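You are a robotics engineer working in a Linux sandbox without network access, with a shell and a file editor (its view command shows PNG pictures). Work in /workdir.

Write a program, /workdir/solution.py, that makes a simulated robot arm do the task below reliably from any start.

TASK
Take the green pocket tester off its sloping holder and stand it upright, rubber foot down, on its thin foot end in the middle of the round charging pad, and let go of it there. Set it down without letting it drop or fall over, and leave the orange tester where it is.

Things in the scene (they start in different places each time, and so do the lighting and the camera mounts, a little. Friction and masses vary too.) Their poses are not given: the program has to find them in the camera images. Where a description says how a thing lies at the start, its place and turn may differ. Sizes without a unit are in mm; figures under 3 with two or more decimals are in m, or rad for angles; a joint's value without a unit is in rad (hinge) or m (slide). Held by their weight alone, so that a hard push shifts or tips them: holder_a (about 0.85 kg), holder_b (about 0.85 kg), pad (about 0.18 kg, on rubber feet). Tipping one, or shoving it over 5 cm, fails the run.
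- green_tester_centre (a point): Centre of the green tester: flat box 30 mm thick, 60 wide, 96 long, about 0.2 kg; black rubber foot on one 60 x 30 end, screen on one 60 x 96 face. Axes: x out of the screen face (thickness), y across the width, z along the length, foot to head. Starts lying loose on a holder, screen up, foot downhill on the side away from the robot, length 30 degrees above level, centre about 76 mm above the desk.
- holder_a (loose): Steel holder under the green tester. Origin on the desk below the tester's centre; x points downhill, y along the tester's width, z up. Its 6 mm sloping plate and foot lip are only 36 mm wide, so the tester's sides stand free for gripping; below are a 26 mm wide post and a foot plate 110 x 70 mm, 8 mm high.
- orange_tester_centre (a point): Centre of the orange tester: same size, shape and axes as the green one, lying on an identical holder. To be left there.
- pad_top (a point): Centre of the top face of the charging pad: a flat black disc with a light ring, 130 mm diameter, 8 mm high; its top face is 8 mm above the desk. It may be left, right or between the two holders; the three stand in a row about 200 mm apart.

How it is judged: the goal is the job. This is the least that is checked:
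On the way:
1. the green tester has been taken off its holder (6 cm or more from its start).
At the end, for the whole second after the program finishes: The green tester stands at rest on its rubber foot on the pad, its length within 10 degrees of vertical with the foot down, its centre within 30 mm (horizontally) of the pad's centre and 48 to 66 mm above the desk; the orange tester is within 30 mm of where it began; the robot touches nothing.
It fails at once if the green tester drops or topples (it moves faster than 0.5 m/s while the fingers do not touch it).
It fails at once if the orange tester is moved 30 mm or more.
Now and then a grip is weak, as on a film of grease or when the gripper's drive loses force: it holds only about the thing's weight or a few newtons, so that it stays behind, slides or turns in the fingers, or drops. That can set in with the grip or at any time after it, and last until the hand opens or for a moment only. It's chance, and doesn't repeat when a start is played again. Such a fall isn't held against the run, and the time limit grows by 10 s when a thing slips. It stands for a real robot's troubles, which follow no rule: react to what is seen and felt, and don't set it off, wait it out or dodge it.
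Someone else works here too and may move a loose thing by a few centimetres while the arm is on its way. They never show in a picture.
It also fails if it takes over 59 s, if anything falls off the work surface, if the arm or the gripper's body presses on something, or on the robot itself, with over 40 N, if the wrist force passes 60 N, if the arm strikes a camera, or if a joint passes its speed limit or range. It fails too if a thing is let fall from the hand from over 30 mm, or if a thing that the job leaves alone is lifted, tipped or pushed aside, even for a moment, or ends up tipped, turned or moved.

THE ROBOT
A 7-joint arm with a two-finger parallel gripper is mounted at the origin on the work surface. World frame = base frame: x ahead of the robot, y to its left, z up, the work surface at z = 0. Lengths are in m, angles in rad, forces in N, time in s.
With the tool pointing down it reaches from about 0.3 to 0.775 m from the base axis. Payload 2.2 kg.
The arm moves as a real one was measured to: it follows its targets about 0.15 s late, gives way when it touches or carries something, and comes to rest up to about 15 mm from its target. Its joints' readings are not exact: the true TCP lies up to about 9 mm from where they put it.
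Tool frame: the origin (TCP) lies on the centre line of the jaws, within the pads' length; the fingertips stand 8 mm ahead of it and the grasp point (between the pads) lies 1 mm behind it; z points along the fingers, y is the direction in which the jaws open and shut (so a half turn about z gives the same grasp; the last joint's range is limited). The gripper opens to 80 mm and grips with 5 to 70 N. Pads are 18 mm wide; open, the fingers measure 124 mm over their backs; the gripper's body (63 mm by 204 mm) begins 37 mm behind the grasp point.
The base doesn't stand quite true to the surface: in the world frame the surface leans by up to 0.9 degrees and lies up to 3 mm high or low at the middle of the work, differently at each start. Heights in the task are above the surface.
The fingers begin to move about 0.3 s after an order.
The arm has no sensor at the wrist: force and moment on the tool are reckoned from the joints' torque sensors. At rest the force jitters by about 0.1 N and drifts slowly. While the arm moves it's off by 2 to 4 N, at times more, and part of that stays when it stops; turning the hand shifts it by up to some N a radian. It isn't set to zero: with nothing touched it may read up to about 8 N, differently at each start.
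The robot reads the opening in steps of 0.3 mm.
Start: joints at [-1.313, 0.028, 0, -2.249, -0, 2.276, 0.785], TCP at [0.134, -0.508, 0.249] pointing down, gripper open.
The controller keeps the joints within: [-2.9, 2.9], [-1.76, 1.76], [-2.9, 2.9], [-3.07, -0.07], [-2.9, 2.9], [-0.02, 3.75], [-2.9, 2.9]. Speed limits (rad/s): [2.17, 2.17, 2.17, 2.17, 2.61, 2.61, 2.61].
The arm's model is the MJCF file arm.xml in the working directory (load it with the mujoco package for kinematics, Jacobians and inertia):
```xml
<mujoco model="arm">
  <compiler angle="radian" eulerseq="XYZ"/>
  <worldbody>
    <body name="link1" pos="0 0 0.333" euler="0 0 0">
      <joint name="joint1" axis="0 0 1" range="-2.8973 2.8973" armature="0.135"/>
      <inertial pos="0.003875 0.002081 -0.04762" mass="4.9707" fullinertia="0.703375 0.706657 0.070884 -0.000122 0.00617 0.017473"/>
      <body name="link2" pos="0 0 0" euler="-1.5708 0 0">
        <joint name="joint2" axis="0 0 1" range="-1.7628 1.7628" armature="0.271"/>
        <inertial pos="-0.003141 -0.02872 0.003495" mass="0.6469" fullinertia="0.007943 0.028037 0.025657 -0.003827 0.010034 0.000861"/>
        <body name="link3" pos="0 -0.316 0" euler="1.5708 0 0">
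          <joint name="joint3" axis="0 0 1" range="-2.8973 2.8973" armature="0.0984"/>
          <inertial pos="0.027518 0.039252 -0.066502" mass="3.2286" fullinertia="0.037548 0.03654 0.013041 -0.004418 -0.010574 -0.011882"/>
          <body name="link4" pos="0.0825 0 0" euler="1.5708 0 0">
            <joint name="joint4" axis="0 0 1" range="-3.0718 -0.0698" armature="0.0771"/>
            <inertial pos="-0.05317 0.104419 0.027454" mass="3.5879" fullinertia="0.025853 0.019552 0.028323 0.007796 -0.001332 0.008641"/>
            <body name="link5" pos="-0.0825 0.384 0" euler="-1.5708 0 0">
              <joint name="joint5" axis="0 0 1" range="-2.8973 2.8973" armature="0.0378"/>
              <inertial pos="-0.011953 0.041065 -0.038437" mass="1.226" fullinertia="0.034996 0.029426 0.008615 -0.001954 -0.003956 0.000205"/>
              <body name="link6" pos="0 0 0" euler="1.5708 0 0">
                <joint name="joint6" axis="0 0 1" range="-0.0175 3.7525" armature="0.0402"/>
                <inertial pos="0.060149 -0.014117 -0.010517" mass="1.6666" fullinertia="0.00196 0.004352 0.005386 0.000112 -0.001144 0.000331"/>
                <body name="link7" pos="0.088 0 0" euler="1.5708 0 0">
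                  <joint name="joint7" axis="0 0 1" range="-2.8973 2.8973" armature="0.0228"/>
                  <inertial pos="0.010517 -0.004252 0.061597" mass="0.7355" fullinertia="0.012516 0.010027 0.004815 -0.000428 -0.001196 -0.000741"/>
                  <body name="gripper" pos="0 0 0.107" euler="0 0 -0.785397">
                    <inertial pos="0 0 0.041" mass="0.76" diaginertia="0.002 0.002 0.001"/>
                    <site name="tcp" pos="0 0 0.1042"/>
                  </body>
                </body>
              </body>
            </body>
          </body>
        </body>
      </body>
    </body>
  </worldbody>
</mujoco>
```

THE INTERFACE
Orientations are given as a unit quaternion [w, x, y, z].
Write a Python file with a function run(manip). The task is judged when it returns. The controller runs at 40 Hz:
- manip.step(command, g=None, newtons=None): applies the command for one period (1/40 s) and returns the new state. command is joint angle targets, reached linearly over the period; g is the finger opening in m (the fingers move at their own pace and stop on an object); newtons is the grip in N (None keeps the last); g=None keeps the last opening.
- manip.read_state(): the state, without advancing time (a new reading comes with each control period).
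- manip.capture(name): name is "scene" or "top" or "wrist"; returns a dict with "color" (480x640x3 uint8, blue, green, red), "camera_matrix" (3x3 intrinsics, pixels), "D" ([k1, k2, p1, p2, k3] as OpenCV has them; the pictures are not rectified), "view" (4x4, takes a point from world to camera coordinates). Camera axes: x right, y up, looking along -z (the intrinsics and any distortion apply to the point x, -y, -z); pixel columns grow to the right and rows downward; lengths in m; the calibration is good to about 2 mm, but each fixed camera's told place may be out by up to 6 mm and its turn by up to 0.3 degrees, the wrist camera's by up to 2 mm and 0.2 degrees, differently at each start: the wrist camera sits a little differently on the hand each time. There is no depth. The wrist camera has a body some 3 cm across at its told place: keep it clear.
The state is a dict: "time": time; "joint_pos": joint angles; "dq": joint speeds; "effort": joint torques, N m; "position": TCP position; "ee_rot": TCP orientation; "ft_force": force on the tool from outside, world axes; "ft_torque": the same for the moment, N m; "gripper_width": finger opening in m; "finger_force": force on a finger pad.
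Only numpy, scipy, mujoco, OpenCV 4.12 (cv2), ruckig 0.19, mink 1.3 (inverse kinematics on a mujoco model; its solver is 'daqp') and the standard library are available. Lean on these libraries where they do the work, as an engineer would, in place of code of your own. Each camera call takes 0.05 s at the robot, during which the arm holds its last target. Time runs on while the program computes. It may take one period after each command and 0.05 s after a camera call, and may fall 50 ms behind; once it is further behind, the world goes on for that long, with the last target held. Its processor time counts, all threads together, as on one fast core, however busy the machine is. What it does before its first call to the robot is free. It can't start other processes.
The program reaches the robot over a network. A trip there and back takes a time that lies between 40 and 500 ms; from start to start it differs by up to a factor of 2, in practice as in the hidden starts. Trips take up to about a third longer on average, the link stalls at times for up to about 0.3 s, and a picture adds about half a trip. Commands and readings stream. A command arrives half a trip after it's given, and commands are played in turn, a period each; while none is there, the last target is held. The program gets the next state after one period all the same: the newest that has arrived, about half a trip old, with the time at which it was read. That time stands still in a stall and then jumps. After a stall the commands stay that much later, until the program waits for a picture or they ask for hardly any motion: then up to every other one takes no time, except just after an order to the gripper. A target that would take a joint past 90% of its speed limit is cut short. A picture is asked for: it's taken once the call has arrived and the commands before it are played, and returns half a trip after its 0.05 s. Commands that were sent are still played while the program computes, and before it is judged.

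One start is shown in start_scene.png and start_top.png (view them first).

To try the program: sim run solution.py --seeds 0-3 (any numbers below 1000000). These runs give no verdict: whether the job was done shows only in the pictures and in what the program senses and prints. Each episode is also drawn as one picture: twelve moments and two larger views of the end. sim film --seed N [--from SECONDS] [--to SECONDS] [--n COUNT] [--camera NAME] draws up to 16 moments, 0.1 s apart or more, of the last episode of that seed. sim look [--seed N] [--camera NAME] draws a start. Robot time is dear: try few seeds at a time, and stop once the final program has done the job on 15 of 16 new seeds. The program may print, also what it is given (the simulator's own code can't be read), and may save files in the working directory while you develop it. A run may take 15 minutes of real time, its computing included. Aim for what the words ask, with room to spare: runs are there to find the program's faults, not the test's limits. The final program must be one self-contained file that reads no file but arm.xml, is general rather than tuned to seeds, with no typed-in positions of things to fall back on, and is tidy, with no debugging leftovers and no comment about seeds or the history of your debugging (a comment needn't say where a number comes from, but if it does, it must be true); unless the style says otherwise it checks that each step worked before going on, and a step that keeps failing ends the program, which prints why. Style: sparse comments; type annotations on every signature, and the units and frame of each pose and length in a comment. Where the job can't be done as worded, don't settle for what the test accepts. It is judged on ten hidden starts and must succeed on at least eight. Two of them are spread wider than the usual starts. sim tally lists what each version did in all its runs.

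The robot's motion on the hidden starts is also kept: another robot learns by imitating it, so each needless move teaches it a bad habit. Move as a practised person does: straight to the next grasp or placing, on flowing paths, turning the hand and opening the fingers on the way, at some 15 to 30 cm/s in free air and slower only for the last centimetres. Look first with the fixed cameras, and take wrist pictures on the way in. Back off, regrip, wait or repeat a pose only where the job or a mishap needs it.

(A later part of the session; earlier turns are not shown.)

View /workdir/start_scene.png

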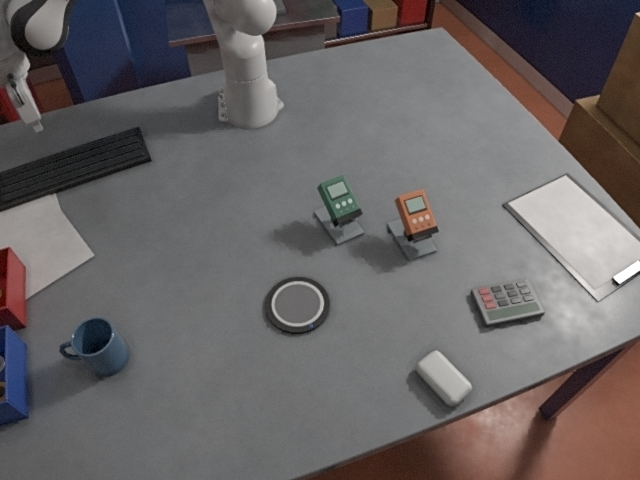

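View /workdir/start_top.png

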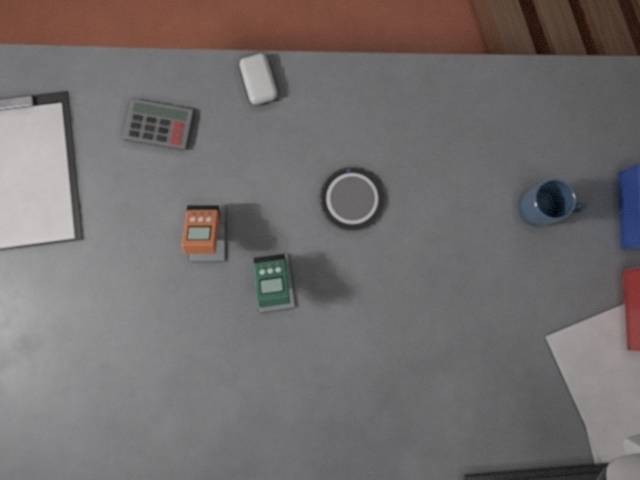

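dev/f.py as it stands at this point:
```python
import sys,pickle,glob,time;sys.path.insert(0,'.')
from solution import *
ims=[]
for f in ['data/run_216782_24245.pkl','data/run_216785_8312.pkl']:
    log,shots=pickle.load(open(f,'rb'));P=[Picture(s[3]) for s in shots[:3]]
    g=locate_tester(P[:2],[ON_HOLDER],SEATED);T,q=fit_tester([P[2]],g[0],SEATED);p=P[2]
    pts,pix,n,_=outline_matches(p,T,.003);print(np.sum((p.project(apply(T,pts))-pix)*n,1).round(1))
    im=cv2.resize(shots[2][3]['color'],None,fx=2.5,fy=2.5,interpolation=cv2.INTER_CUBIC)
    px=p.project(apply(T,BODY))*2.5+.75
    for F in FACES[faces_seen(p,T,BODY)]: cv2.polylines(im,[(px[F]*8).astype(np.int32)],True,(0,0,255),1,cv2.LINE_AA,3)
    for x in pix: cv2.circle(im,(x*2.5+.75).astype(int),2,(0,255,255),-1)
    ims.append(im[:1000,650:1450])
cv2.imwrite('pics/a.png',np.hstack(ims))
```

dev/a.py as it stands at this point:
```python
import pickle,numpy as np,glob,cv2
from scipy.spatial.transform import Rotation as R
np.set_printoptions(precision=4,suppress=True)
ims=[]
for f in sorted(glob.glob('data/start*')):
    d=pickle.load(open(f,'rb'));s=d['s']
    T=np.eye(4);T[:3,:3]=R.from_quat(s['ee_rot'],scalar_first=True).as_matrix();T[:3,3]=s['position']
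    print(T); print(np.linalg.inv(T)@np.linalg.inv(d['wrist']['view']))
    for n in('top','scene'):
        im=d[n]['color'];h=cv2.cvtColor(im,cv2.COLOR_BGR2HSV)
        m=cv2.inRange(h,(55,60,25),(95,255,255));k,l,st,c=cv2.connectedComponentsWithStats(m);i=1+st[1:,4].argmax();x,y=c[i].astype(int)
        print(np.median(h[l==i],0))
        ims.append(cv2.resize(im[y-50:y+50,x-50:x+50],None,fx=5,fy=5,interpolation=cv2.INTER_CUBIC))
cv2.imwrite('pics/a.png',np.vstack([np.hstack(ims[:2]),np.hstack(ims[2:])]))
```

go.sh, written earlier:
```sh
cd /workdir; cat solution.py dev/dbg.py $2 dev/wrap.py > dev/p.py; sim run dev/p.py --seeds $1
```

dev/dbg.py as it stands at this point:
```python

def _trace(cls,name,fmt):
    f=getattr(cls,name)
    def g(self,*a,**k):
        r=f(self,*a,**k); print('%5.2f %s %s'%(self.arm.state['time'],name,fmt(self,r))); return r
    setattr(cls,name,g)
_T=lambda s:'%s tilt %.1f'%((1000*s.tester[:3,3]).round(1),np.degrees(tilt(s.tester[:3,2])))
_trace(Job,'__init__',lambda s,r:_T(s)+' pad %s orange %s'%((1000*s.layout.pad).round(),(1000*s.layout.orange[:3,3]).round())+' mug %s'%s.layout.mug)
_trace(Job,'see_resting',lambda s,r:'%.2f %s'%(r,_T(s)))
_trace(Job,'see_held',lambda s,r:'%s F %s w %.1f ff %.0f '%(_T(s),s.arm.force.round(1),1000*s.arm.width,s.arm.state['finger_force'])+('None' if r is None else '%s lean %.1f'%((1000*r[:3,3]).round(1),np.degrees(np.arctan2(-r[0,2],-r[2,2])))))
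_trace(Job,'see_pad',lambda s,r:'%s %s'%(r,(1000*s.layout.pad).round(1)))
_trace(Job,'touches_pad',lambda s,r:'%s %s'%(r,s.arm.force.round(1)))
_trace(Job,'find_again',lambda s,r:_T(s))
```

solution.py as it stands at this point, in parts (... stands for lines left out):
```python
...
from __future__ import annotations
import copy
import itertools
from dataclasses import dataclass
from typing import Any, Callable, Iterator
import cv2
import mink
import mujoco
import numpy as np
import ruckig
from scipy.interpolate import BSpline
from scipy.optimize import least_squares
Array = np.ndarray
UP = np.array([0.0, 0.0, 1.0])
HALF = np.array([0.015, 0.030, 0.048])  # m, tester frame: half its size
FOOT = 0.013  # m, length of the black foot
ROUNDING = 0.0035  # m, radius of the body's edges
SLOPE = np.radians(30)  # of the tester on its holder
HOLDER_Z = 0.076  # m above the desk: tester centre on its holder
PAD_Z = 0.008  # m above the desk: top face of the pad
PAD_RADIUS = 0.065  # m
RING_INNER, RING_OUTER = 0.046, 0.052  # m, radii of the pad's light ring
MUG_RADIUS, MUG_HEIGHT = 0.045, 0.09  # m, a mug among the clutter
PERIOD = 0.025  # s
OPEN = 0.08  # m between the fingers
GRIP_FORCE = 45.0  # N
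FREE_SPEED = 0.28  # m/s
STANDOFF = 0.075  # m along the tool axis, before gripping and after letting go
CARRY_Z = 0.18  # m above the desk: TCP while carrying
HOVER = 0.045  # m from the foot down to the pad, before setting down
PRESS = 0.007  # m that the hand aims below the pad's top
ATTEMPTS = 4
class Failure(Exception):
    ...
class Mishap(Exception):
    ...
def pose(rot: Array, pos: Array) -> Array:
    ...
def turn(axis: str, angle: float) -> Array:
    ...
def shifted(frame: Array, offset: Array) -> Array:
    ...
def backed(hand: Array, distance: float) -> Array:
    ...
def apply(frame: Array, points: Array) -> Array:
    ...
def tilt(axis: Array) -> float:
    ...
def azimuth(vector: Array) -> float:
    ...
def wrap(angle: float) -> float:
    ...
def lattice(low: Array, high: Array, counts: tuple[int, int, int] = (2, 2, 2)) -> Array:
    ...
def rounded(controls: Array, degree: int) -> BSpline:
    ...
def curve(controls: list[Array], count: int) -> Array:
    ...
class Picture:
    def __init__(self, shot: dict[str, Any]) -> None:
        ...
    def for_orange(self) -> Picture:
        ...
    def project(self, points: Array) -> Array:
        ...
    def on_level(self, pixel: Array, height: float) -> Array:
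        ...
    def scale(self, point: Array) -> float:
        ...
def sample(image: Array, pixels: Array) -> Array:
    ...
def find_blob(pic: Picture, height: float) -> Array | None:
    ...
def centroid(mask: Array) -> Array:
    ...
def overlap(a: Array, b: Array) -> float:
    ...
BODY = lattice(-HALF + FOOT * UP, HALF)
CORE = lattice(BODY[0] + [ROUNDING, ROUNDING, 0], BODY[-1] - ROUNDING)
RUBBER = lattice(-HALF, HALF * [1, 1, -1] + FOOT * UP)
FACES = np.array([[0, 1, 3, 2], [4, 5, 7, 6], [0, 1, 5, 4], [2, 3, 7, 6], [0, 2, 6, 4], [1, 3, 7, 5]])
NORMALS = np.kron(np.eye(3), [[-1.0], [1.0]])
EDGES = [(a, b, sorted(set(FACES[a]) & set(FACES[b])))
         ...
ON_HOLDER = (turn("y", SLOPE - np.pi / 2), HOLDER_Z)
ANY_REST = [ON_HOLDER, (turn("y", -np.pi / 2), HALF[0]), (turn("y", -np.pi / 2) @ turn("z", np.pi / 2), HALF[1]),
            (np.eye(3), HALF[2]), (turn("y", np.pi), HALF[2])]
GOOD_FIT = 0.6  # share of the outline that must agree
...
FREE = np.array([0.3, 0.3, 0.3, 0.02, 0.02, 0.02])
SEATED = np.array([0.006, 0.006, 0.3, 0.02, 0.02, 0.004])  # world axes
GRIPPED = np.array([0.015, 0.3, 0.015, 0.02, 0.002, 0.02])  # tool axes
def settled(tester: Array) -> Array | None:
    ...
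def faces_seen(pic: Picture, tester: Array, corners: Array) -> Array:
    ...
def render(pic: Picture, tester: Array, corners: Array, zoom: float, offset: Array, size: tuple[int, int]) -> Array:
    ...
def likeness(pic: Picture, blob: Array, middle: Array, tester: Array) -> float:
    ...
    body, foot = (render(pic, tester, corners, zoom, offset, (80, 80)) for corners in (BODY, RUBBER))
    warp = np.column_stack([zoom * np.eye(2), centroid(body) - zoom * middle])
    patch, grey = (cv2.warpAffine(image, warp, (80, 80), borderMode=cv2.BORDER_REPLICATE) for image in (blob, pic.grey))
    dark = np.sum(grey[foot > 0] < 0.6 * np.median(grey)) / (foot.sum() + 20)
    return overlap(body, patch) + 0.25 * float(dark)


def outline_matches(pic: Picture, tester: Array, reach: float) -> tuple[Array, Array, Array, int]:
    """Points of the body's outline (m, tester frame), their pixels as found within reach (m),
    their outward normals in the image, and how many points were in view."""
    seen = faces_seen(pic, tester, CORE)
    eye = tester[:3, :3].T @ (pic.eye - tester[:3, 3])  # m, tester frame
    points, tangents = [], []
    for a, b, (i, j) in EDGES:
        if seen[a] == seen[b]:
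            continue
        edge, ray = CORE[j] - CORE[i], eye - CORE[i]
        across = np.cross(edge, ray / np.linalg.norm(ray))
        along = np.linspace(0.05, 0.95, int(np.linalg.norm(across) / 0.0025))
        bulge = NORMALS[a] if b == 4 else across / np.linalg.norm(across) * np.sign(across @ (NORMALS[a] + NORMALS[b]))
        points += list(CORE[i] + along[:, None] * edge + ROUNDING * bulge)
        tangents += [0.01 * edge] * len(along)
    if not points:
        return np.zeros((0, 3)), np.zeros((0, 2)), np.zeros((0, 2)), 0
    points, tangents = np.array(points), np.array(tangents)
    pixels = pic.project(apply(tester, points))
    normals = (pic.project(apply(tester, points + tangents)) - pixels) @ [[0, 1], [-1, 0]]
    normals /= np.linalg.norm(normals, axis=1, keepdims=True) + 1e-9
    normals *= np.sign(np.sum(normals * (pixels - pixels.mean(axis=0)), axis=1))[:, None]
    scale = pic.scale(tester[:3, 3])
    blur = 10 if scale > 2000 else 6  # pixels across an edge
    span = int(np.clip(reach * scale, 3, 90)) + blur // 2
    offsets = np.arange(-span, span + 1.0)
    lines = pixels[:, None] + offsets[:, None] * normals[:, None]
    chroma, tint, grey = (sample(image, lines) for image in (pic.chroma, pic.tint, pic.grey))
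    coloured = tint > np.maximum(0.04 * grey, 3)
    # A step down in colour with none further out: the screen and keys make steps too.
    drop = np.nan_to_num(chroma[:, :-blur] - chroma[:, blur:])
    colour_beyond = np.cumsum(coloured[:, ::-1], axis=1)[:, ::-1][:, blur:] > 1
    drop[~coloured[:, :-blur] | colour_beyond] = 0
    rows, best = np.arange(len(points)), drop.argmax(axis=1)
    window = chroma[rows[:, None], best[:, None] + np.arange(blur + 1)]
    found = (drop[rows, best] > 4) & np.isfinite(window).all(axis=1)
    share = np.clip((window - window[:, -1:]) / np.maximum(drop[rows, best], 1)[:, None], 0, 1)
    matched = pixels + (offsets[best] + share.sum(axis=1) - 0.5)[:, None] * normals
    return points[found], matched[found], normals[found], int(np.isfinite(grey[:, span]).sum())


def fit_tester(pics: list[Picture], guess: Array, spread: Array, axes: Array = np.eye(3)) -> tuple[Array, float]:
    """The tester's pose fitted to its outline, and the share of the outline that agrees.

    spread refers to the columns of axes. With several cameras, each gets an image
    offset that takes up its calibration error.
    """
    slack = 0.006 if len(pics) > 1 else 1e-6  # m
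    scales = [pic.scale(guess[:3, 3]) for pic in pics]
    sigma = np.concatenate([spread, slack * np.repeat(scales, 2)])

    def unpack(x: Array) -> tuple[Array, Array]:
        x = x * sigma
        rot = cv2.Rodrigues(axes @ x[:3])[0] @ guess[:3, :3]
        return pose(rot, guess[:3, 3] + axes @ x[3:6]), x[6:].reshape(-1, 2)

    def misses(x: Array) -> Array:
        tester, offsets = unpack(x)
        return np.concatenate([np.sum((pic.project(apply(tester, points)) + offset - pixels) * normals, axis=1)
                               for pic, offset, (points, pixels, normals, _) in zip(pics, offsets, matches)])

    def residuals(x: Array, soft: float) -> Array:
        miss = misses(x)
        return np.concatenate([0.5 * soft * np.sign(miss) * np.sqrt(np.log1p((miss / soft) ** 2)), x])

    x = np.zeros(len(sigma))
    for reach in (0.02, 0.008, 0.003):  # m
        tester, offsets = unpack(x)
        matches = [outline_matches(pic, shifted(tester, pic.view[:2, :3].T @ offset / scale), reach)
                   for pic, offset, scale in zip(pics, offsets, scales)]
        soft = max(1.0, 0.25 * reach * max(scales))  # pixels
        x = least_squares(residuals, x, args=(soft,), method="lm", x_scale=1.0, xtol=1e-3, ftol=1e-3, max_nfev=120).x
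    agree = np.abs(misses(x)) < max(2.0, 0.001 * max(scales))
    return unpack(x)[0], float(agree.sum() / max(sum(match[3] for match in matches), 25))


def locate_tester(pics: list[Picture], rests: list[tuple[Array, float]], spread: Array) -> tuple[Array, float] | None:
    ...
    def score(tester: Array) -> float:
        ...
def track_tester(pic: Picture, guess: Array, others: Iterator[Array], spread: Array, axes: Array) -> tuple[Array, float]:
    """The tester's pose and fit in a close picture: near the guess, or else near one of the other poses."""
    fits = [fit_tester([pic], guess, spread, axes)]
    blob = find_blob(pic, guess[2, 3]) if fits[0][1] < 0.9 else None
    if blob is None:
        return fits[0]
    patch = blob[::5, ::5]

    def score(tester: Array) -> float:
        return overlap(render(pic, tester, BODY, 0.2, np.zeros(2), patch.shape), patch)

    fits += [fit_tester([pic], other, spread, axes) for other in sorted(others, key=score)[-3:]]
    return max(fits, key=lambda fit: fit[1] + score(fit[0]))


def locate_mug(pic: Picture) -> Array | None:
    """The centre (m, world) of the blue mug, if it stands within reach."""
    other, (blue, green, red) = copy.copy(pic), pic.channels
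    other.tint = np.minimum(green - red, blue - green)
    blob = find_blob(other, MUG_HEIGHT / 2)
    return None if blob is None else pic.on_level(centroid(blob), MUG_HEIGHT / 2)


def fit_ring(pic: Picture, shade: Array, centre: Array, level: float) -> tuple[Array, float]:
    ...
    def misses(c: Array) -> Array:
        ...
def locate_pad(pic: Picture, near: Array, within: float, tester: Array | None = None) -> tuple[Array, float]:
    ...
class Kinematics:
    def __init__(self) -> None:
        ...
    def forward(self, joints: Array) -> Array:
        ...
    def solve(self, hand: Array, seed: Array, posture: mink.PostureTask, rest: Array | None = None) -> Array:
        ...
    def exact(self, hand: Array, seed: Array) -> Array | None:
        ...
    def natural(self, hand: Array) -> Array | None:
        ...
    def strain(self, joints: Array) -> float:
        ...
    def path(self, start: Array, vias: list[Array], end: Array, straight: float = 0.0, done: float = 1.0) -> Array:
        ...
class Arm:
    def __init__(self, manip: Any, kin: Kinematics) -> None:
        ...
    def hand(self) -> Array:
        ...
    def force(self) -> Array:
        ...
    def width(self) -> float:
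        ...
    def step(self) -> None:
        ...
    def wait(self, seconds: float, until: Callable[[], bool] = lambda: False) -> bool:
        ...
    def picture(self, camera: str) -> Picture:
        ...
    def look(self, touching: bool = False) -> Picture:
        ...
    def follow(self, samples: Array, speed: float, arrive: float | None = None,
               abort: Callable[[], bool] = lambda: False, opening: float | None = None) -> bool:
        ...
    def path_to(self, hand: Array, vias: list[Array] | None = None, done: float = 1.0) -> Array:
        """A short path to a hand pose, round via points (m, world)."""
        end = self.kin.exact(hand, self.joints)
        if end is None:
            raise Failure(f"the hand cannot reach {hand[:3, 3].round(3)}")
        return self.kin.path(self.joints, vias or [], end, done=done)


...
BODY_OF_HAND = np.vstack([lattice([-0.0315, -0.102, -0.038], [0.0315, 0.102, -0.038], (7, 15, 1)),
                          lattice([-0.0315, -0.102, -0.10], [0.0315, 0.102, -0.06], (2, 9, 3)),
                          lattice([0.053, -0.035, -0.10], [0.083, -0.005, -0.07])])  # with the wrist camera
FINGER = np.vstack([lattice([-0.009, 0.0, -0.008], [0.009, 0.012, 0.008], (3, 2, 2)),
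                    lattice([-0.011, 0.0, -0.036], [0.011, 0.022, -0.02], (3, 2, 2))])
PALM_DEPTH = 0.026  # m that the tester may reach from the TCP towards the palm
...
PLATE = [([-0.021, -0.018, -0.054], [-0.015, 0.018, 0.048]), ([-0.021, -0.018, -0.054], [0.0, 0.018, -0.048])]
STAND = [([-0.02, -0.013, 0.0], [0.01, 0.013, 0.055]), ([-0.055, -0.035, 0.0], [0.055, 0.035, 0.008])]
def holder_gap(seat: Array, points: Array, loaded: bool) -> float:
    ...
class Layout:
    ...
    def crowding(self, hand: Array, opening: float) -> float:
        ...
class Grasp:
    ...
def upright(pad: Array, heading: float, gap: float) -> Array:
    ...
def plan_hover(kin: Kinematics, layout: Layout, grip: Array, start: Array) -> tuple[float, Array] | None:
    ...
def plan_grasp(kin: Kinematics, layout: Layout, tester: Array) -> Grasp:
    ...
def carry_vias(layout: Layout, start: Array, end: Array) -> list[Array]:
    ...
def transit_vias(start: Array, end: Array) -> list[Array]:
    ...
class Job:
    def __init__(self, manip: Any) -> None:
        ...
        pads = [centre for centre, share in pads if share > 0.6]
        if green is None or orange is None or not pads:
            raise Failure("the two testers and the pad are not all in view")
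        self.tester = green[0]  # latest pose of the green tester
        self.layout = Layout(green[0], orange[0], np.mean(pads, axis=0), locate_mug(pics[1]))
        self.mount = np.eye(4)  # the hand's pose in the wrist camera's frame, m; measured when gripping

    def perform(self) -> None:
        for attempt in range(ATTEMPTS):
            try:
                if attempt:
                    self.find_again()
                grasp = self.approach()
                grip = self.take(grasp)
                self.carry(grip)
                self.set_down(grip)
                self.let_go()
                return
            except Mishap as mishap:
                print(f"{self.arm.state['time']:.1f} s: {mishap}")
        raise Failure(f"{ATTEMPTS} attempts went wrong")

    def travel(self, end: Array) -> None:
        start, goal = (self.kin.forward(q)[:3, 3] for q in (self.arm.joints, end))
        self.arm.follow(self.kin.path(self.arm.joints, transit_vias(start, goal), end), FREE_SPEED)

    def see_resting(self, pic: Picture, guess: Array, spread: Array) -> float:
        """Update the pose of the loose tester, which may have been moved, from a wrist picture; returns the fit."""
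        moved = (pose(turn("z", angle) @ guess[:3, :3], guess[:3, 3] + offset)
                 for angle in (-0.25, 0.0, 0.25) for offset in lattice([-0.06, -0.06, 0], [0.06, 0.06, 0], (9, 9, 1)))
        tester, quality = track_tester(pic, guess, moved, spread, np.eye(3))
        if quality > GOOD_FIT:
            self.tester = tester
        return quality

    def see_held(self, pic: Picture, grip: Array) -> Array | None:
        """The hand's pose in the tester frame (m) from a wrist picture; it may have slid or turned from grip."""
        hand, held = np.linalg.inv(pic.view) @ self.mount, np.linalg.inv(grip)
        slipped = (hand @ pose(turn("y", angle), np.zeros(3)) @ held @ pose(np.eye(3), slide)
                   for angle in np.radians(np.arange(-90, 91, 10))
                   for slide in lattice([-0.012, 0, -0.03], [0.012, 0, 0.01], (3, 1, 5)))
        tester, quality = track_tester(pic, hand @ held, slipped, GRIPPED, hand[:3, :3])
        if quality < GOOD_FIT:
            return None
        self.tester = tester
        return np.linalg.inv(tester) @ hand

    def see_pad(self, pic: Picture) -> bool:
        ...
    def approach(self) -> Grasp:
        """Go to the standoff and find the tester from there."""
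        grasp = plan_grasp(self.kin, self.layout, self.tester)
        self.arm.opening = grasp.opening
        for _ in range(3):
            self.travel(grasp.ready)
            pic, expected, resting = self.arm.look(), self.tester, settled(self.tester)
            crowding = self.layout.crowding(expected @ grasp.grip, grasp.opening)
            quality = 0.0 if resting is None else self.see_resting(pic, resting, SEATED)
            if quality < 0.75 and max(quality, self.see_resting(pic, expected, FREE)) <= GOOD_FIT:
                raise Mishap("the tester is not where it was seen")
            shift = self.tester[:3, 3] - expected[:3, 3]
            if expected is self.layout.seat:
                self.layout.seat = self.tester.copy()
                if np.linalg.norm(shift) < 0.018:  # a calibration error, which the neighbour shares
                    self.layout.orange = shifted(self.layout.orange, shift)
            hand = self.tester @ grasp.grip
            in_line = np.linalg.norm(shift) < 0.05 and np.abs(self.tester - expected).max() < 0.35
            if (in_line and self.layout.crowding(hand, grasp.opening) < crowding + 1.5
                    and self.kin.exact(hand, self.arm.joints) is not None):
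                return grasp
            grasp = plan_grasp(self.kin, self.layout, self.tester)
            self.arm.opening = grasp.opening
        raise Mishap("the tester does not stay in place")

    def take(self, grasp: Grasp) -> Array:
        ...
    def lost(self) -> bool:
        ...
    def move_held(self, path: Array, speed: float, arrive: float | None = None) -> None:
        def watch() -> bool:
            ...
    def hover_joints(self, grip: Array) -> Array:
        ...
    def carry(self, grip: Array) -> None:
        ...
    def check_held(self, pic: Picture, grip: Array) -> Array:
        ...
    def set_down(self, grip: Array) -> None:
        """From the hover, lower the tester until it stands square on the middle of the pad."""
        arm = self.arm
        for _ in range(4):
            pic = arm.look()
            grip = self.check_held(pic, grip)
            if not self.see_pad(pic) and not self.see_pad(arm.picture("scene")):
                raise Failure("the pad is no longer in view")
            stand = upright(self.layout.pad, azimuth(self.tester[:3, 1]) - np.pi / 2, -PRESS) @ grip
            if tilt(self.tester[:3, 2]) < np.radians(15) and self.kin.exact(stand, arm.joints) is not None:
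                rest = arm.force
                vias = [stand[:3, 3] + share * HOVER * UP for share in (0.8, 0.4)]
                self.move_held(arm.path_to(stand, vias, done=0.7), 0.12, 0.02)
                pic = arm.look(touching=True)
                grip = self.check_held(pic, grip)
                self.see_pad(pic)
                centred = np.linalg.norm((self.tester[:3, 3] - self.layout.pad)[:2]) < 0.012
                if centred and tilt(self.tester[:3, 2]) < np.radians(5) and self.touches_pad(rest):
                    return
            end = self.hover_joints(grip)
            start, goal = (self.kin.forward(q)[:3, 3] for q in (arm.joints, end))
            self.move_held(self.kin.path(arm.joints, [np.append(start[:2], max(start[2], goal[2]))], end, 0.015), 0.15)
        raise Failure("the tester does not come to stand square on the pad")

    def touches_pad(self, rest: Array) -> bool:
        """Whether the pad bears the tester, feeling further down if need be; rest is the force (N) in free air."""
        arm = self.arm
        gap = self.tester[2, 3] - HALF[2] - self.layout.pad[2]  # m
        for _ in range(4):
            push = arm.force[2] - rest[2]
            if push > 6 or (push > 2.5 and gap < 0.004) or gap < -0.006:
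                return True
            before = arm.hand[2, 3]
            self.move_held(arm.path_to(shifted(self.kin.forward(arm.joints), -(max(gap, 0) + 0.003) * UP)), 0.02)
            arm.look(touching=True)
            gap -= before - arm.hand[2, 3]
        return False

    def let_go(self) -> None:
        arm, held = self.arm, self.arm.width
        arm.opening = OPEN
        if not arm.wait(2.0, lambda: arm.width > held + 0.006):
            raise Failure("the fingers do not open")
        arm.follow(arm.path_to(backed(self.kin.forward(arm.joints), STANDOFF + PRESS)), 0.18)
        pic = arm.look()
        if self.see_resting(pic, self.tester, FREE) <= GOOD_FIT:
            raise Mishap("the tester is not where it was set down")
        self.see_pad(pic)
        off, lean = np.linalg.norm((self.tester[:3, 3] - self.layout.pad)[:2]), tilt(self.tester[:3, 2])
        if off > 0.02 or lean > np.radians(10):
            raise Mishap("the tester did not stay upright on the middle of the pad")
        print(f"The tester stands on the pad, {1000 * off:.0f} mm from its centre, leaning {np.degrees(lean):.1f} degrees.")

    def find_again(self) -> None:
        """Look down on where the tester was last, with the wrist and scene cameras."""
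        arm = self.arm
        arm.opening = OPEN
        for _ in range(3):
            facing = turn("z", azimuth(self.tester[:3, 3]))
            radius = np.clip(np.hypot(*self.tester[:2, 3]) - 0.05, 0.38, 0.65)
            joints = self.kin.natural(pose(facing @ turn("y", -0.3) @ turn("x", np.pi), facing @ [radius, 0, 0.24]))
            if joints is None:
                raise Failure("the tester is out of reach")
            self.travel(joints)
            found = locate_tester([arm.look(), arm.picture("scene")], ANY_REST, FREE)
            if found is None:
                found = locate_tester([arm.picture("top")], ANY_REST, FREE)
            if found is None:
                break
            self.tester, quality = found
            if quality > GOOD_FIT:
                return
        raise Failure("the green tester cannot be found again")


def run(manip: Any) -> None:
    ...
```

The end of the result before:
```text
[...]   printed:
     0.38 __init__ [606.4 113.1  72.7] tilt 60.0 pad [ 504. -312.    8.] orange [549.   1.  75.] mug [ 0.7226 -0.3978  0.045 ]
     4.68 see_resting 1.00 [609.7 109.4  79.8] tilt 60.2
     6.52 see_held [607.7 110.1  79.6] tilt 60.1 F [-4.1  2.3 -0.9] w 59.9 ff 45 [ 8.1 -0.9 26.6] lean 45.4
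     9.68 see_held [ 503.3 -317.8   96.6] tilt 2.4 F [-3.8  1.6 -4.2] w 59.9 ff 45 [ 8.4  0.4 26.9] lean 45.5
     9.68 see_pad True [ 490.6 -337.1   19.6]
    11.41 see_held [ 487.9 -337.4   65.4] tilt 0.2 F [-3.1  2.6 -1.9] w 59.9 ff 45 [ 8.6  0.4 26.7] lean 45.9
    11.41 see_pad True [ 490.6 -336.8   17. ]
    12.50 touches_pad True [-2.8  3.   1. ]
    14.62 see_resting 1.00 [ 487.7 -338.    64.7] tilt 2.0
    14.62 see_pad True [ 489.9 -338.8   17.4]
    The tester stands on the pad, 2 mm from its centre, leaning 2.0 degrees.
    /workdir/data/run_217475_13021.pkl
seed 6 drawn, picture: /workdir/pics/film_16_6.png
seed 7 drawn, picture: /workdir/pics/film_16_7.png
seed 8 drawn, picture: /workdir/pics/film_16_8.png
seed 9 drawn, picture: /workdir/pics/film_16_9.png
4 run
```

```bash
cd /workdir; cat > dev/f.py <<'E'
import sys,pickle,glob,time;sys.path.insert(0,'.')
from solution import *
log,shots=pickle.load(open('data/run_217495_38758.pkl','rb'));ims=[]
W=[s for s in shots if s[0]=='wrist']
for k in(4,6):
    p=Picture(W[k][3]);g=upright(np.array([.685,-.039,.0133]),azimuth(-np.linalg.inv(p.view)[:3,2]),0)
    T,q=fit_tester([p],g,FREE);print(q,T[:3,3],np.degrees(tilt(T[:3,2])))
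    pts,pix,n,_=outline_matches(p,T,.003)
    im=W[k][3]['color'].copy();px=p.project(apply(T,BODY))
    for F in FACES[faces_seen(p,T,BODY)]: cv2.polylines(im,[(px[F]*8).astype(np.int32)],True,(0,0,255),1,cv2.LINE_AA,3)
    for x in pix: cv2.circle(im,x.astype(int),1,(0,255,255),-1)
    ims.append(np.hstack([W[k][3]['color'],im,cv2.cvtColor(np.clip(128+1000*p.tint/p.grey,0,255).astype(np.uint8),cv2.COLOR_GRAY2BGR)]))
cv2.imwrite('pics/a.png',np.vstack(ims))
E
python dev/f.py
```

View /workdir/pics/a.png

```text
0.7710843373493976 [ 0.68283475 -0.03723459  0.04788142] 11.697377630909301
0.7976190476190477 [ 0.68321396 -0.03706757  0.04919841] 11.510288957919625
/workdir/dev/f.py:12: RuntimeWarning: invalid value encountered in divide
  ims.append(np.hstack([W[k][3]['color'],im,cv2.cvtColor(np.clip(128+1000*p.tint/p.grey,0,255).astype(np.uint8),cv2.COLOR_GRAY2BGR)]))
/workdir/dev/f.py:12: RuntimeWarning: invalid value encountered in cast
  ims.append(np.hstack([W[k][3]['color'],im,cv2.cvtColor(np.clip(128+1000*p.tint/p.grey,0,255).astype(np.uint8),cv2.COLOR_GRAY2BGR)]))
```

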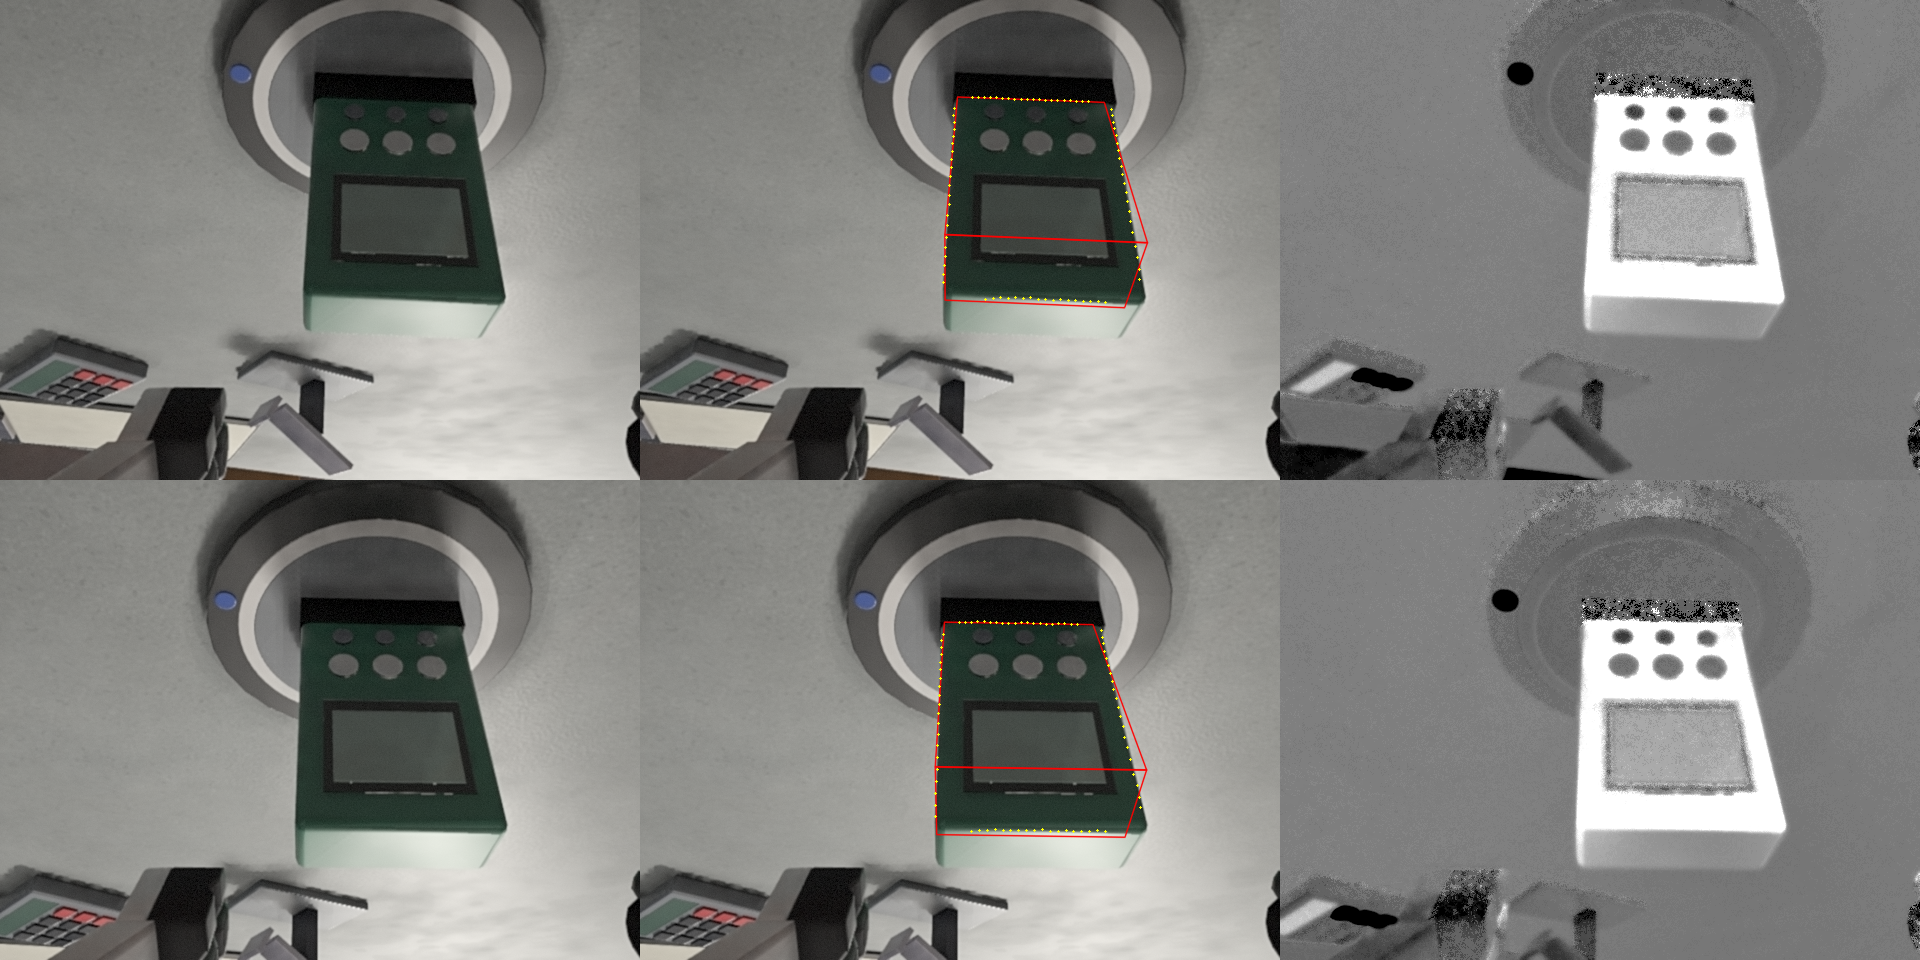

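```bash
cd /workdir; python - <<'E'
s=open('solution.py').read()
def rep(a,b):
    global s
    assert s.count(a)>=1,a
    s=s.replace(a,b)
def between(a,b,new):
    global s
    i=s.index(a);j=s.index(b,i);s=s[:i]+new+s[j:]
rep("coloured = tint > np.maximum(0.04 * grey, 3)","coloured = tint > np.clip(0.04 * grey, 3, 6)")
rep('''def outline_matches(pic: Picture, tester: Array, reach: float) -> tuple[Array, Array, Array, int]:''','''def outline_matches(pic: Picture, tester: Array, reach: float, glare: int | None) -> tuple[Array, Array, Array, int]:''')
rep('''    seen = faces_seen(pic, tester, CORE)
''','''    seen = faces_seen(pic, tester, CORE) & (np.arange(6) != glare)
''')
rep('''axes: Array = np.eye(3)) -> tuple[Array, float]:
    """The tester's pose fitted''','''axes: Array = np.eye(3),
               glare: int | None = None) -> tuple[Array, float]:
    """The tester's pose fitted''')
rep('''    spread refers to the columns of axes. With several cameras, each gets an image
    offset that takes up its calibration error.''','''    spread refers to the columns of axes; glare names a face that shows no colour.
    With several cameras, each gets an image offset that takes up its calibration error.''')
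rep("offset / scale), reach)","offset / scale), reach, glare)")
between("    fits = [fit_tester([pic], guess, spread, axes)]","def locate_mug",'''    fits = [fit_tester([pic], guess, spread, axes)]
    blob = find_blob(pic, guess[2, 3]) if fits[0][1] < 0.9 else None
    if blob is None:
        return fits[0]
    patch = blob[::5, ::5]

    def score(tester: Array) -> float:
        return overlap(render(pic, tester, BODY, 0.2, np.zeros(2), patch.shape), patch)

    faces = np.flatnonzero(faces_seen(pic, guess, CORE))
    if len(faces) > 1:
        fits += [fit_tester([pic], guess, spread, axes, face) for face in faces]
    fits += [fit_tester([pic], other, spread, axes) for other in sorted(others, key=score)[-3:]]
    return max(fits, key=lambda fit: fit[1] + 0.5 * score(fit[0]))


''')
between('''        """A short path to a hand pose''',"        return self.kin.path(self.joints, vias or",'''        """A short path to a hand pose, or as near to it as the arm gets, round via points (m, world)."""
        end = self.kin.solve(hand, self.joints, self.kin.relaxed)
''')
rep("if push > 6 or (push > 2.5 and gap < 0.004) or gap < -0.006:","if push > 7 or gap < 0.001 * (1 + push):  # the wider the gap looks, the more force must be felt")
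between("    def perform(","    def travel(",'''    def perform(self) -> None:
        for attempt in range(ATTEMPTS):
            try:
                if attempt:
                    self.find_again()
                if not self.is_placed():
                    grip = self.take(self.approach())
                    self.carry(grip)
                    self.set_down(grip)
                    self.let_go()
                print(f"The tester stands on the pad, {1000 * self.off_centre():.0f} mm from its centre.")
                return
            except Mishap as mishap:
                print(f"{self.arm.state['time']:.1f} s: {mishap}")
        raise Failure(f"{ATTEMPTS} attempts went wrong")

    def off_centre(self) -> float:
        """Horizontal distance (m) from the tester's centre to the pad's."""
        return float(np.linalg.norm((self.tester[:3, 3] - self.layout.pad)[:2]))

    def is_placed(self) -> bool:
        return self.off_centre() < 0.018 and tilt(self.tester[:3, 2]) < np.radians(8)

''')
between("    def see_resting(","    def see_held(",'''    def see_loose(self, pic: Picture) -> bool:
        """Update the pose of the loose tester, which may have been moved, from a wrist picture."""
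        def track(guess: Array, spread: Array) -> tuple[Array, float]:
            offsets = lattice([-0.06, -0.06, 0], [0.06, 0.06, 0], (9, 9, 1))
            moved = (pose(turn("z", angle) @ guess[:3, :3], guess[:3, 3] + offset)
                     for angle in (-0.25, 0.0, 0.25) for offset in offsets)
            return track_tester(pic, guess, moved, spread, np.eye(3))

        resting = settled(self.tester)
        tester, quality = (self.tester, 0.0) if resting is None else track(resting, SEATED)
        if quality < 0.75:
            tester, quality = max((tester, quality), track(self.tester, FREE), key=lambda fit: fit[1])
        if quality > GOOD_FIT:
            self.tester = tester
        return quality > GOOD_FIT

''')
between("            pic, expected, resting","                raise Mishap(\"the tester is not where it was seen",'''            expected = self.tester
            crowding = self.layout.crowding(expected @ grasp.grip, grasp.opening)
            if not self.see_loose(self.arm.look()):
''')
between("        if self.see_resting(pic, self.tester, FREE)","    def find_again",'''        seen = self.see_loose(pic)
        self.see_pad(pic)
        if not (seen and self.is_placed()):
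            raise Mishap("the tester is not seen standing on the middle of the pad")

''')
rep('''                centred = np.linalg.norm((self.tester[:3, 3] - self.layout.pad)[:2]) < 0.012
                if centred and tilt(''','''                if self.off_centre() < 0.012 and tilt(''')
rep('''            found = locate_tester([arm.look(), arm.picture("scene")], ANY_REST, FREE)
''','''            close = arm.look()
            found = locate_tester([close, arm.picture("scene")], ANY_REST, FREE)
''')
rep('''            if quality > GOOD_FIT:
                return
''','''            if quality > GOOD_FIT:
                self.see_pad(close)
                return
''')
open('solution.py','w').write(s)
s=open('dev/dbg.py').read().replace("see_resting","see_loose").replace("'%.2f %s'%(r,_T(s))","'%s %s'%(r,_T(s))");open('dev/dbg.py','w').write(s)
E
cat > dev/f.py <<'E'
import sys,pickle,glob,time;sys.path.insert(0,'.')
from solution import *
log,shots=pickle.load(open('data/run_217495_38758.pkl','rb'));ims=[]
W=[s for s in shots if s[0]=='wrist']
for k in(4,6):
    p=Picture(W[k][3]);g=upright(np.array([.685,-.039,.0133]),azimuth(-np.linalg.inv(p.view)[:3,2]),0)
    for sp in(SEATED,FREE):
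      for gl in(None,5):
        T,q=fit_tester([p],g,sp,glare=gl);print(gl,q,T[:3,3],np.degrees(tilt(T[:3,2])))
      T,q=track_tester(p,g,iter([g]),sp,np.eye(3));print('track',q,T[:3,3],np.degrees(tilt(T[:3,2])))
E
python dev/f.py
cat > dev/fault.py <<'E'

# development only: emulate a weak grip some time into the first carry
import random as _r
_carry=Job.carry; _step=Arm.step; _F={'n':None}
def _c(self,grip):
    if _F['n'] is None:
        _F['n']=0; _F['plan']=PLANS[int(abs(self.layout.orange[0,3])*1e5)%len(PLANS)]; print('FAULT',_F['plan'])
    return _carry(self,grip)
def _s(self):
    if _F['n'] is not None:
        _F['n']+=1; kind,t0,dur=_F['plan']
        if t0*40<=_F['n']<(t0+dur)*40 and self.opening==0:
            self.state=self.manip.step(self.joints+self.sag,kind,5.0); return
    _step(self)
Job.carry=_c; Arm.step=_s
E
(echo "PLANS=[(0.0,0.0,6)]"; cat dev/fault.py) > dev/f1.py; sh dev/go.sh 10-11 dev/f1.py
(echo "PLANS=[(0.066,0.5,0.3),(0.066,1.0,0.3),(0.066,1.5,0.3)]"; cat dev/fault.py) > dev/f2.py; sh dev/go.sh 12-15 dev/f2.py
```

```text
None 0.5617977528089888 [ 0.68202326 -0.03958277  0.04852466] 0.5446968376230126
5 0.9506172839506173 [ 0.68468182 -0.03991276  0.0584586 ] 0.6585223463291237
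track 0.9506172839506173 [ 0.68468182 -0.03991276  0.0584586 ] 0.6585223463291237
None 0.7590361445783133 [ 0.68285314 -0.03726655  0.04790823] 11.726314301176219
5 0.9512195121951219 [ 0.68412878 -0.03944947  0.05781679] 1.306114995149776
track 0.9512195121951219 [ 0.68412878 -0.03944947  0.05781679] 1.306114995149776
None 0.5681818181818182 [ 0.68208971 -0.03839786  0.04896736] 0.5600304678739711
5 0.967391304347826 [ 0.68534901 -0.03977293  0.05945788] 0.5850037850640123
track 0.967391304347826 [ 0.68534901 -0.03977293  0.05945788] 0.5850037850640123
None 0.7738095238095238 [ 0.68326812 -0.03706379  0.04917522] 11.587711103949133
5 0.963855421686747 [ 0.68456511 -0.03919645  0.05871768] 1.2431581935784413
track 0.963855421686747 [ 0.68456511 -0.03919645  0.05871768] 1.2431581935784413
seed 10: ran (15.97 s, 0.44 s of it while the program computed)
  peaks (forces smoothed over 0.04 s; joint_speed as a share of its limit): {'wrist_N': 3.78, 'joint_speed': 0.47}
  printed:
     0.52 __init__ [470.5 202.4  71.8] tilt 60.0 pad [ 527. -294.    8.] orange [512. -17.  74.] mug [ 0.7123 -0.4103  0.045 ]
     4.80 see_loose True [476.3 198.9  82. ] tilt 60.1
     6.81 see_held [474.1 198.9  82. ] tilt 59.3 F [0.3 2.6 3. ] w 59.9 ff 45 [ 3.6  0.2 22.4] lean 44.4
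    FAULT (0.0, 0.0, 6)
    10.49 see_held [ 525.4 -304.2   90.1] tilt 8.1 F [ 0.6  2.8 -0.6] w 59.9 ff 5 [ 4.4 -1.9 23. ] lean 36.7
    10.49 see_pad True [ 532.7 -307.2   16.8]
    12.24 see_held [ 529.8 -306.    63.6] tilt 1.8 F [0.8 2.5 4.8] w 59.9 ff 5 [ 4.4 -1.9 22.9] lean 37.0
    12.24 see_pad True [ 531.4 -306.9   15.7]
    12.24 touches_pad True [0.8 2.5 4.8]
    14.49 see_loose True [ 528.4 -306.8   62.1] tilt 0.8
    14.49 see_pad True [ 531.9 -309.    16.8]
    The tester stands on the pad, 4 mm from its centre.
    /workdir/data/run_217685_27373.pkl
seed 11: ran (13.17 s, 0.42 s of it while the program computed)
  peaks (forces smoothed over 0.04 s; joint_speed as a share of its limit): {'wrist_N': 3.4, 'joint_speed': 0.49}
  printed:
     0.49 __init__ [ 386.4 -274.3   72.9] tilt 60.0 pad [484. -65.   8.] orange [619. 203.  71.] mug [ 0.6291 -0.4424  0.045 ]
     3.11 see_loose True [ 394.2 -271.9   77. ] tilt 60.5
     5.24 see_held [ 394.  -270.9   76.8] tilt 59.9 F [-0.9  3.3 -0.7] w 59.9 ff 45 [ 3.4 -1.3 25.3] lean 34.4
    FAULT (0.0, 0.0, 6)
     8.07 see_held [489.  -60.1  86.7] tilt 2.9 F [ 1.5  1.5 -5.3] w 59.9 ff 5 [ 3.8 -0.  25. ] lean 34.7
     8.07 see_pad True [492.6 -72.1  11.3]
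     9.72 see_held [489.7 -71.5  58.9] tilt 0.2 F [ 1.2  1.2 -0.7] w 59.9 ff 5 [ 3.7 -0.  24.6] lean 34.8
     9.72 see_pad True [491.5 -71.5   9.9]
     9.72 touches_pad True [ 1.2  1.2 -0.7]
    11.74 see_loose True [489.9 -72.4  56.8] tilt 1.0
    11.74 see_pad True [491.4 -74.3   9.9]
    The tester stands on the pad, 2 mm from its centre.
    /workdir/data/run_217675_2316.pkl
seed 10 drawn, picture: /workdir/pics/film_18_10.png
seed 11 drawn, picture: /workdir/pics/film_18_11.png
2 run
seed 12: ran (35.72 s, 1.32 s of it while the program computed)
  peaks (forces smoothed over 0.04 s; joint_speed as a share of its limit): {'wrist_N': 31.39, 'joint_speed': 0.56}
  printed:
     0.38 __init__ [508.7 134.8  70.7] tilt 60.0 pad [ 540. -195.    8.] orange [499.  13.  73.] mug [ 0.7237 -0.3873  0.045 ]
     4.48 see_loose True [512.3 133.2  81.8] tilt 60.2
     6.25 see_held [510.2 133.6  81.6] tilt 60.5 F [ 0.7  1.9 -0.2] w 59.9 ff 45 [ 7.8 -0.2 25.5] lean 45.5
    FAULT (0.066, 0.5, 0.3)
    8.4 s: the tester slipped out of the fingers
    10.88 see_pad False [ 540.3 -194.5    8. ]
    10.88 find_again [668.4  -5.4  36.9] tilt 79.6
    13.44 see_loose True [654.1  -6.   21.7] tilt 90.2
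    15.62 see_loose True [653.7  -3.9  15.3] tilt 89.3
    17.7 s: the hand bumped into something
    20.44 see_pad False [ 540.3 -194.5    8. ]
    20.44 find_again [644.1  -1.2  21.8] tilt 80.5
    24.43 see_loose True [643.9  -7.5  18.4] tilt 89.8
    26.34 see_held [643.1  -6.4  19.2] tilt 86.3 F [2.8 6.  1.7] w 59.9 ff 45 [ 1.7  0.  25.1] lean 50.6
    30.20 see_held [ 538.9 -191.    98.1] tilt 3.6 F [ 2.3  2.1 -2.2] w 59.9 ff 45 [ 2.1 -0.6 25.2] lean 51.3
    30.20 see_pad False [ 540.3 -194.5    8. ]
    30.42 see_pad True [ 543.2 -196.8    8. ]
    32.08 see_held [ 542.5 -194.    65.7] tilt 0.3 F [ 0.   3.9 11.5] w 59.9 ff 45 [ 2.2 -0.6 25.1] lean 51.4
    32.08 see_pad True [ 542.8 -205.5   12.9]
    32.08 touches_pad True [ 0.   3.9 11.5]
    34.30 see_loose True [ 541.3 -193.6   65.1] tilt 1.4
    34.30 see_pad True [ 548.9 -204.3   21.3]
    The tester stands on the pad, 13 mm from its centre.
    /workdir/data/run_217862_9691.pkl
seed 13: ran (22.86 s, 0.75 s of it while the program computed)
  peaks (forces smoothed over 0.04 s; joint_speed as a share of its limit): {'wrist_N': 3.89, 'joint_speed': 0.35}; upsets: ['pad was moved 32 mm at 15.9 s']
  printed:
     0.47 __init__ [542.  125.5  73. ] tilt 59.9 pad [ 589. -287.    8.] orange [501.  -6.  76.] mug [ 0.7262 -0.341   0.045 ]
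     4.58 see_loose True [543.3 121.6  82.4] tilt 60.0
     6.42 see_held [541.6 122.5  82.5] tilt 59.8 F [-0.7  3.8  2.2] w 59.9 ff 45 [ 7.3  0.1 25.8] lean 44.9
    FAULT (0.066, 1.0, 0.3)
    7.8 s: the tester slipped out of the fingers
     9.67 see_pad False [ 589.1 -287.5    8. ]
     9.67 find_again [541.7 119.9  81.7] tilt 60.2
    11.36 see_loose True [544.9 119.7  78.5] tilt 59.9
    13.31 see_held [542.5 120.9  82.8] tilt 60.1 F [0.3 1.1 3.4] w 59.9 ff 45 [ 4.4 -0.7 26.4] lean 57.3
    17.19 see_held [ 588.5 -278.5  103.4] tilt 1.1 F [-0.7  3.9 -1.2] w 59.9 ff 45 [ 4.6  0.7 26.5] lean 57.9
    17.19 see_pad False [ 589.1 -287.5    8. ]
    17.47 see_pad True [ 567.5 -316.5    8. ]
    19.46 see_held [ 567.3 -315.5   57.9] tilt 1.1 F [-2.1  3.1  3.8] w 59.9 ff 45 [ 4.4  0.7 26.5] lean 57.9
    19.46 see_pad True [ 565.5 -326.2    9.5]
    19.46 touches_pad True [-2.1  3.1  3.8]
    21.47 see_loose True [ 567.1 -312.4   53.8] tilt 0.8
    21.47 see_pad True [ 564.3 -325.3    6.8]
    The tester stands on the pad, 13 mm from its centre.
    /workdir/data/run_217847_5728.pkl
seed 14: ran (14.51 s, 1.06 s of it while the program computed)
  peaks (forces smoothed over 0.04 s; joint_speed as a share of its limit): {'wrist_N': 4.32, 'joint_speed': 0.44}
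  printed:
     0.40 __init__ [470.5  88.1  73.3] tilt 60.0 pad [ 674. -239.    8.] orange [561. 225.  73.] mug [ 0.6525 -0.4371  0.045 ]
     4.33 see_loose True [477.3  78.4  79.3] tilt 60.0
     6.17 see_held [476.4  78.8  79.9] tilt 60.1 F [ 2.1 -0.5 -0.7] w 59.9 ff 45 [ 2.6 -0.1 22.9] lean 45.3
    FAULT (0.066, 0.5, 0.3)
    8.3 s: the tester slipped out of the fingers
    10.93 see_pad False [ 674. -239.    8.]
    10.93 find_again [488.6  31.8  21. ] tilt 79.9
    13.02 see_loose True [487.8  31.   20.6] tilt 90.1
    Stopped: there is no clear grip from which the tester can be stood up.
    /workdir/data/run_217779_362.pkl
seed 15: ran (38.98 s, 1.01 s of it while the program computed)
  peaks (forces smoothed over 0.04 s; joint_speed as a share of its limit): {'wrist_N': 4.51, 'joint_speed': 0.47}
  printed:
     0.57 __init__ [ 500.  -218.6   73.1] tilt 60.0 pad [510. -24.   8.] orange [569. 193.  73.] mug [ 0.704  -0.3619  0.045 ]
     3.81 see_loose True [ 503.9 -219.1   76.5] tilt 60.1
     5.78 see_held [ 503.1 -217.6   76.6] tilt 59.7 F [-2.1 -0.7  2.7] w 59.9 ff 45 [ 3.4 -1.3 21.8] lean 44.7
    FAULT (0.066, 1.5, 0.3)
     8.76 see_held [509.  -79.2 165.1] tilt 59.7 F [-3.  -0.8  1.3] w 26.3 ff 0 None
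    8.8 s: the tester slipped out of the fingers
    11.47 see_pad True [515.5 -24.9  13.1]
    11.47 find_again [ 575.7 -164.2   21.9] tilt 83.8
    15.64 see_loose True [ 568.6 -176.2    8.1] tilt 89.9
    16.88 see_loose True [ 568.5 -176.     8. ] tilt 89.8
    18.85 see_held [ 569.2 -174.9   11.3] tilt 87.7 F [ 0.5 -5.8  3. ] w 59.9 ff 45 [ 3.   1.5 31.5] lean 42.3
    20.1 s: the tester slipped out of the fingers
    23.63 see_pad True [514.1 -28.6  13.1]
    23.63 find_again [ 570.1 -164.3   14.9] tilt 87.5
    27.55 see_loose True [ 568.7 -177.9   11.2] tilt 89.8
    29.54 see_held [ 568.4 -175.8   11.2] tilt 88.1 F [-0.9 -6.7  2.1] w 59.9 ff 45 [ 4.7 -0.4 29.5] lean 41.6
    33.38 see_held [515.6 -21.2 103.6] tilt 3.0 F [-2.5  1.1  1. ] w 59.9 ff 45 [ 5.  -2.1 29.9] lean 41.9
    33.38 see_pad True [517.6 -31.   10.9]
    35.17 see_held [517.2 -30.9  58.2] tilt 0.7 F [-2.3 -0.8  4.1] w 59.9 ff 45 [ 5.  -2.2 29.8] lean 42.1
    35.17 see_pad True [516.1 -29.2   9.9]
    35.17 touches_pad True [-2.3 -0.8  4.1]
    37.51 see_loose True [517.1 -32.2  56.9] tilt 0.5
    37.51 see_pad True [516.  -31.3   9.7]
    The tester stands on the pad, 1 mm from its centre.
    /workdir/data/run_217881_3627.pkl
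seed 12 drawn, picture: /workdir/pics/film_22_12.png
seed 13 drawn, picture: /workdir/pics/film_22_13.png
seed 14 drawn, picture: /workdir/pics/film_22_14.png
seed 15 drawn, picture: /workdir/pics/film_22_15.png
4 run
```

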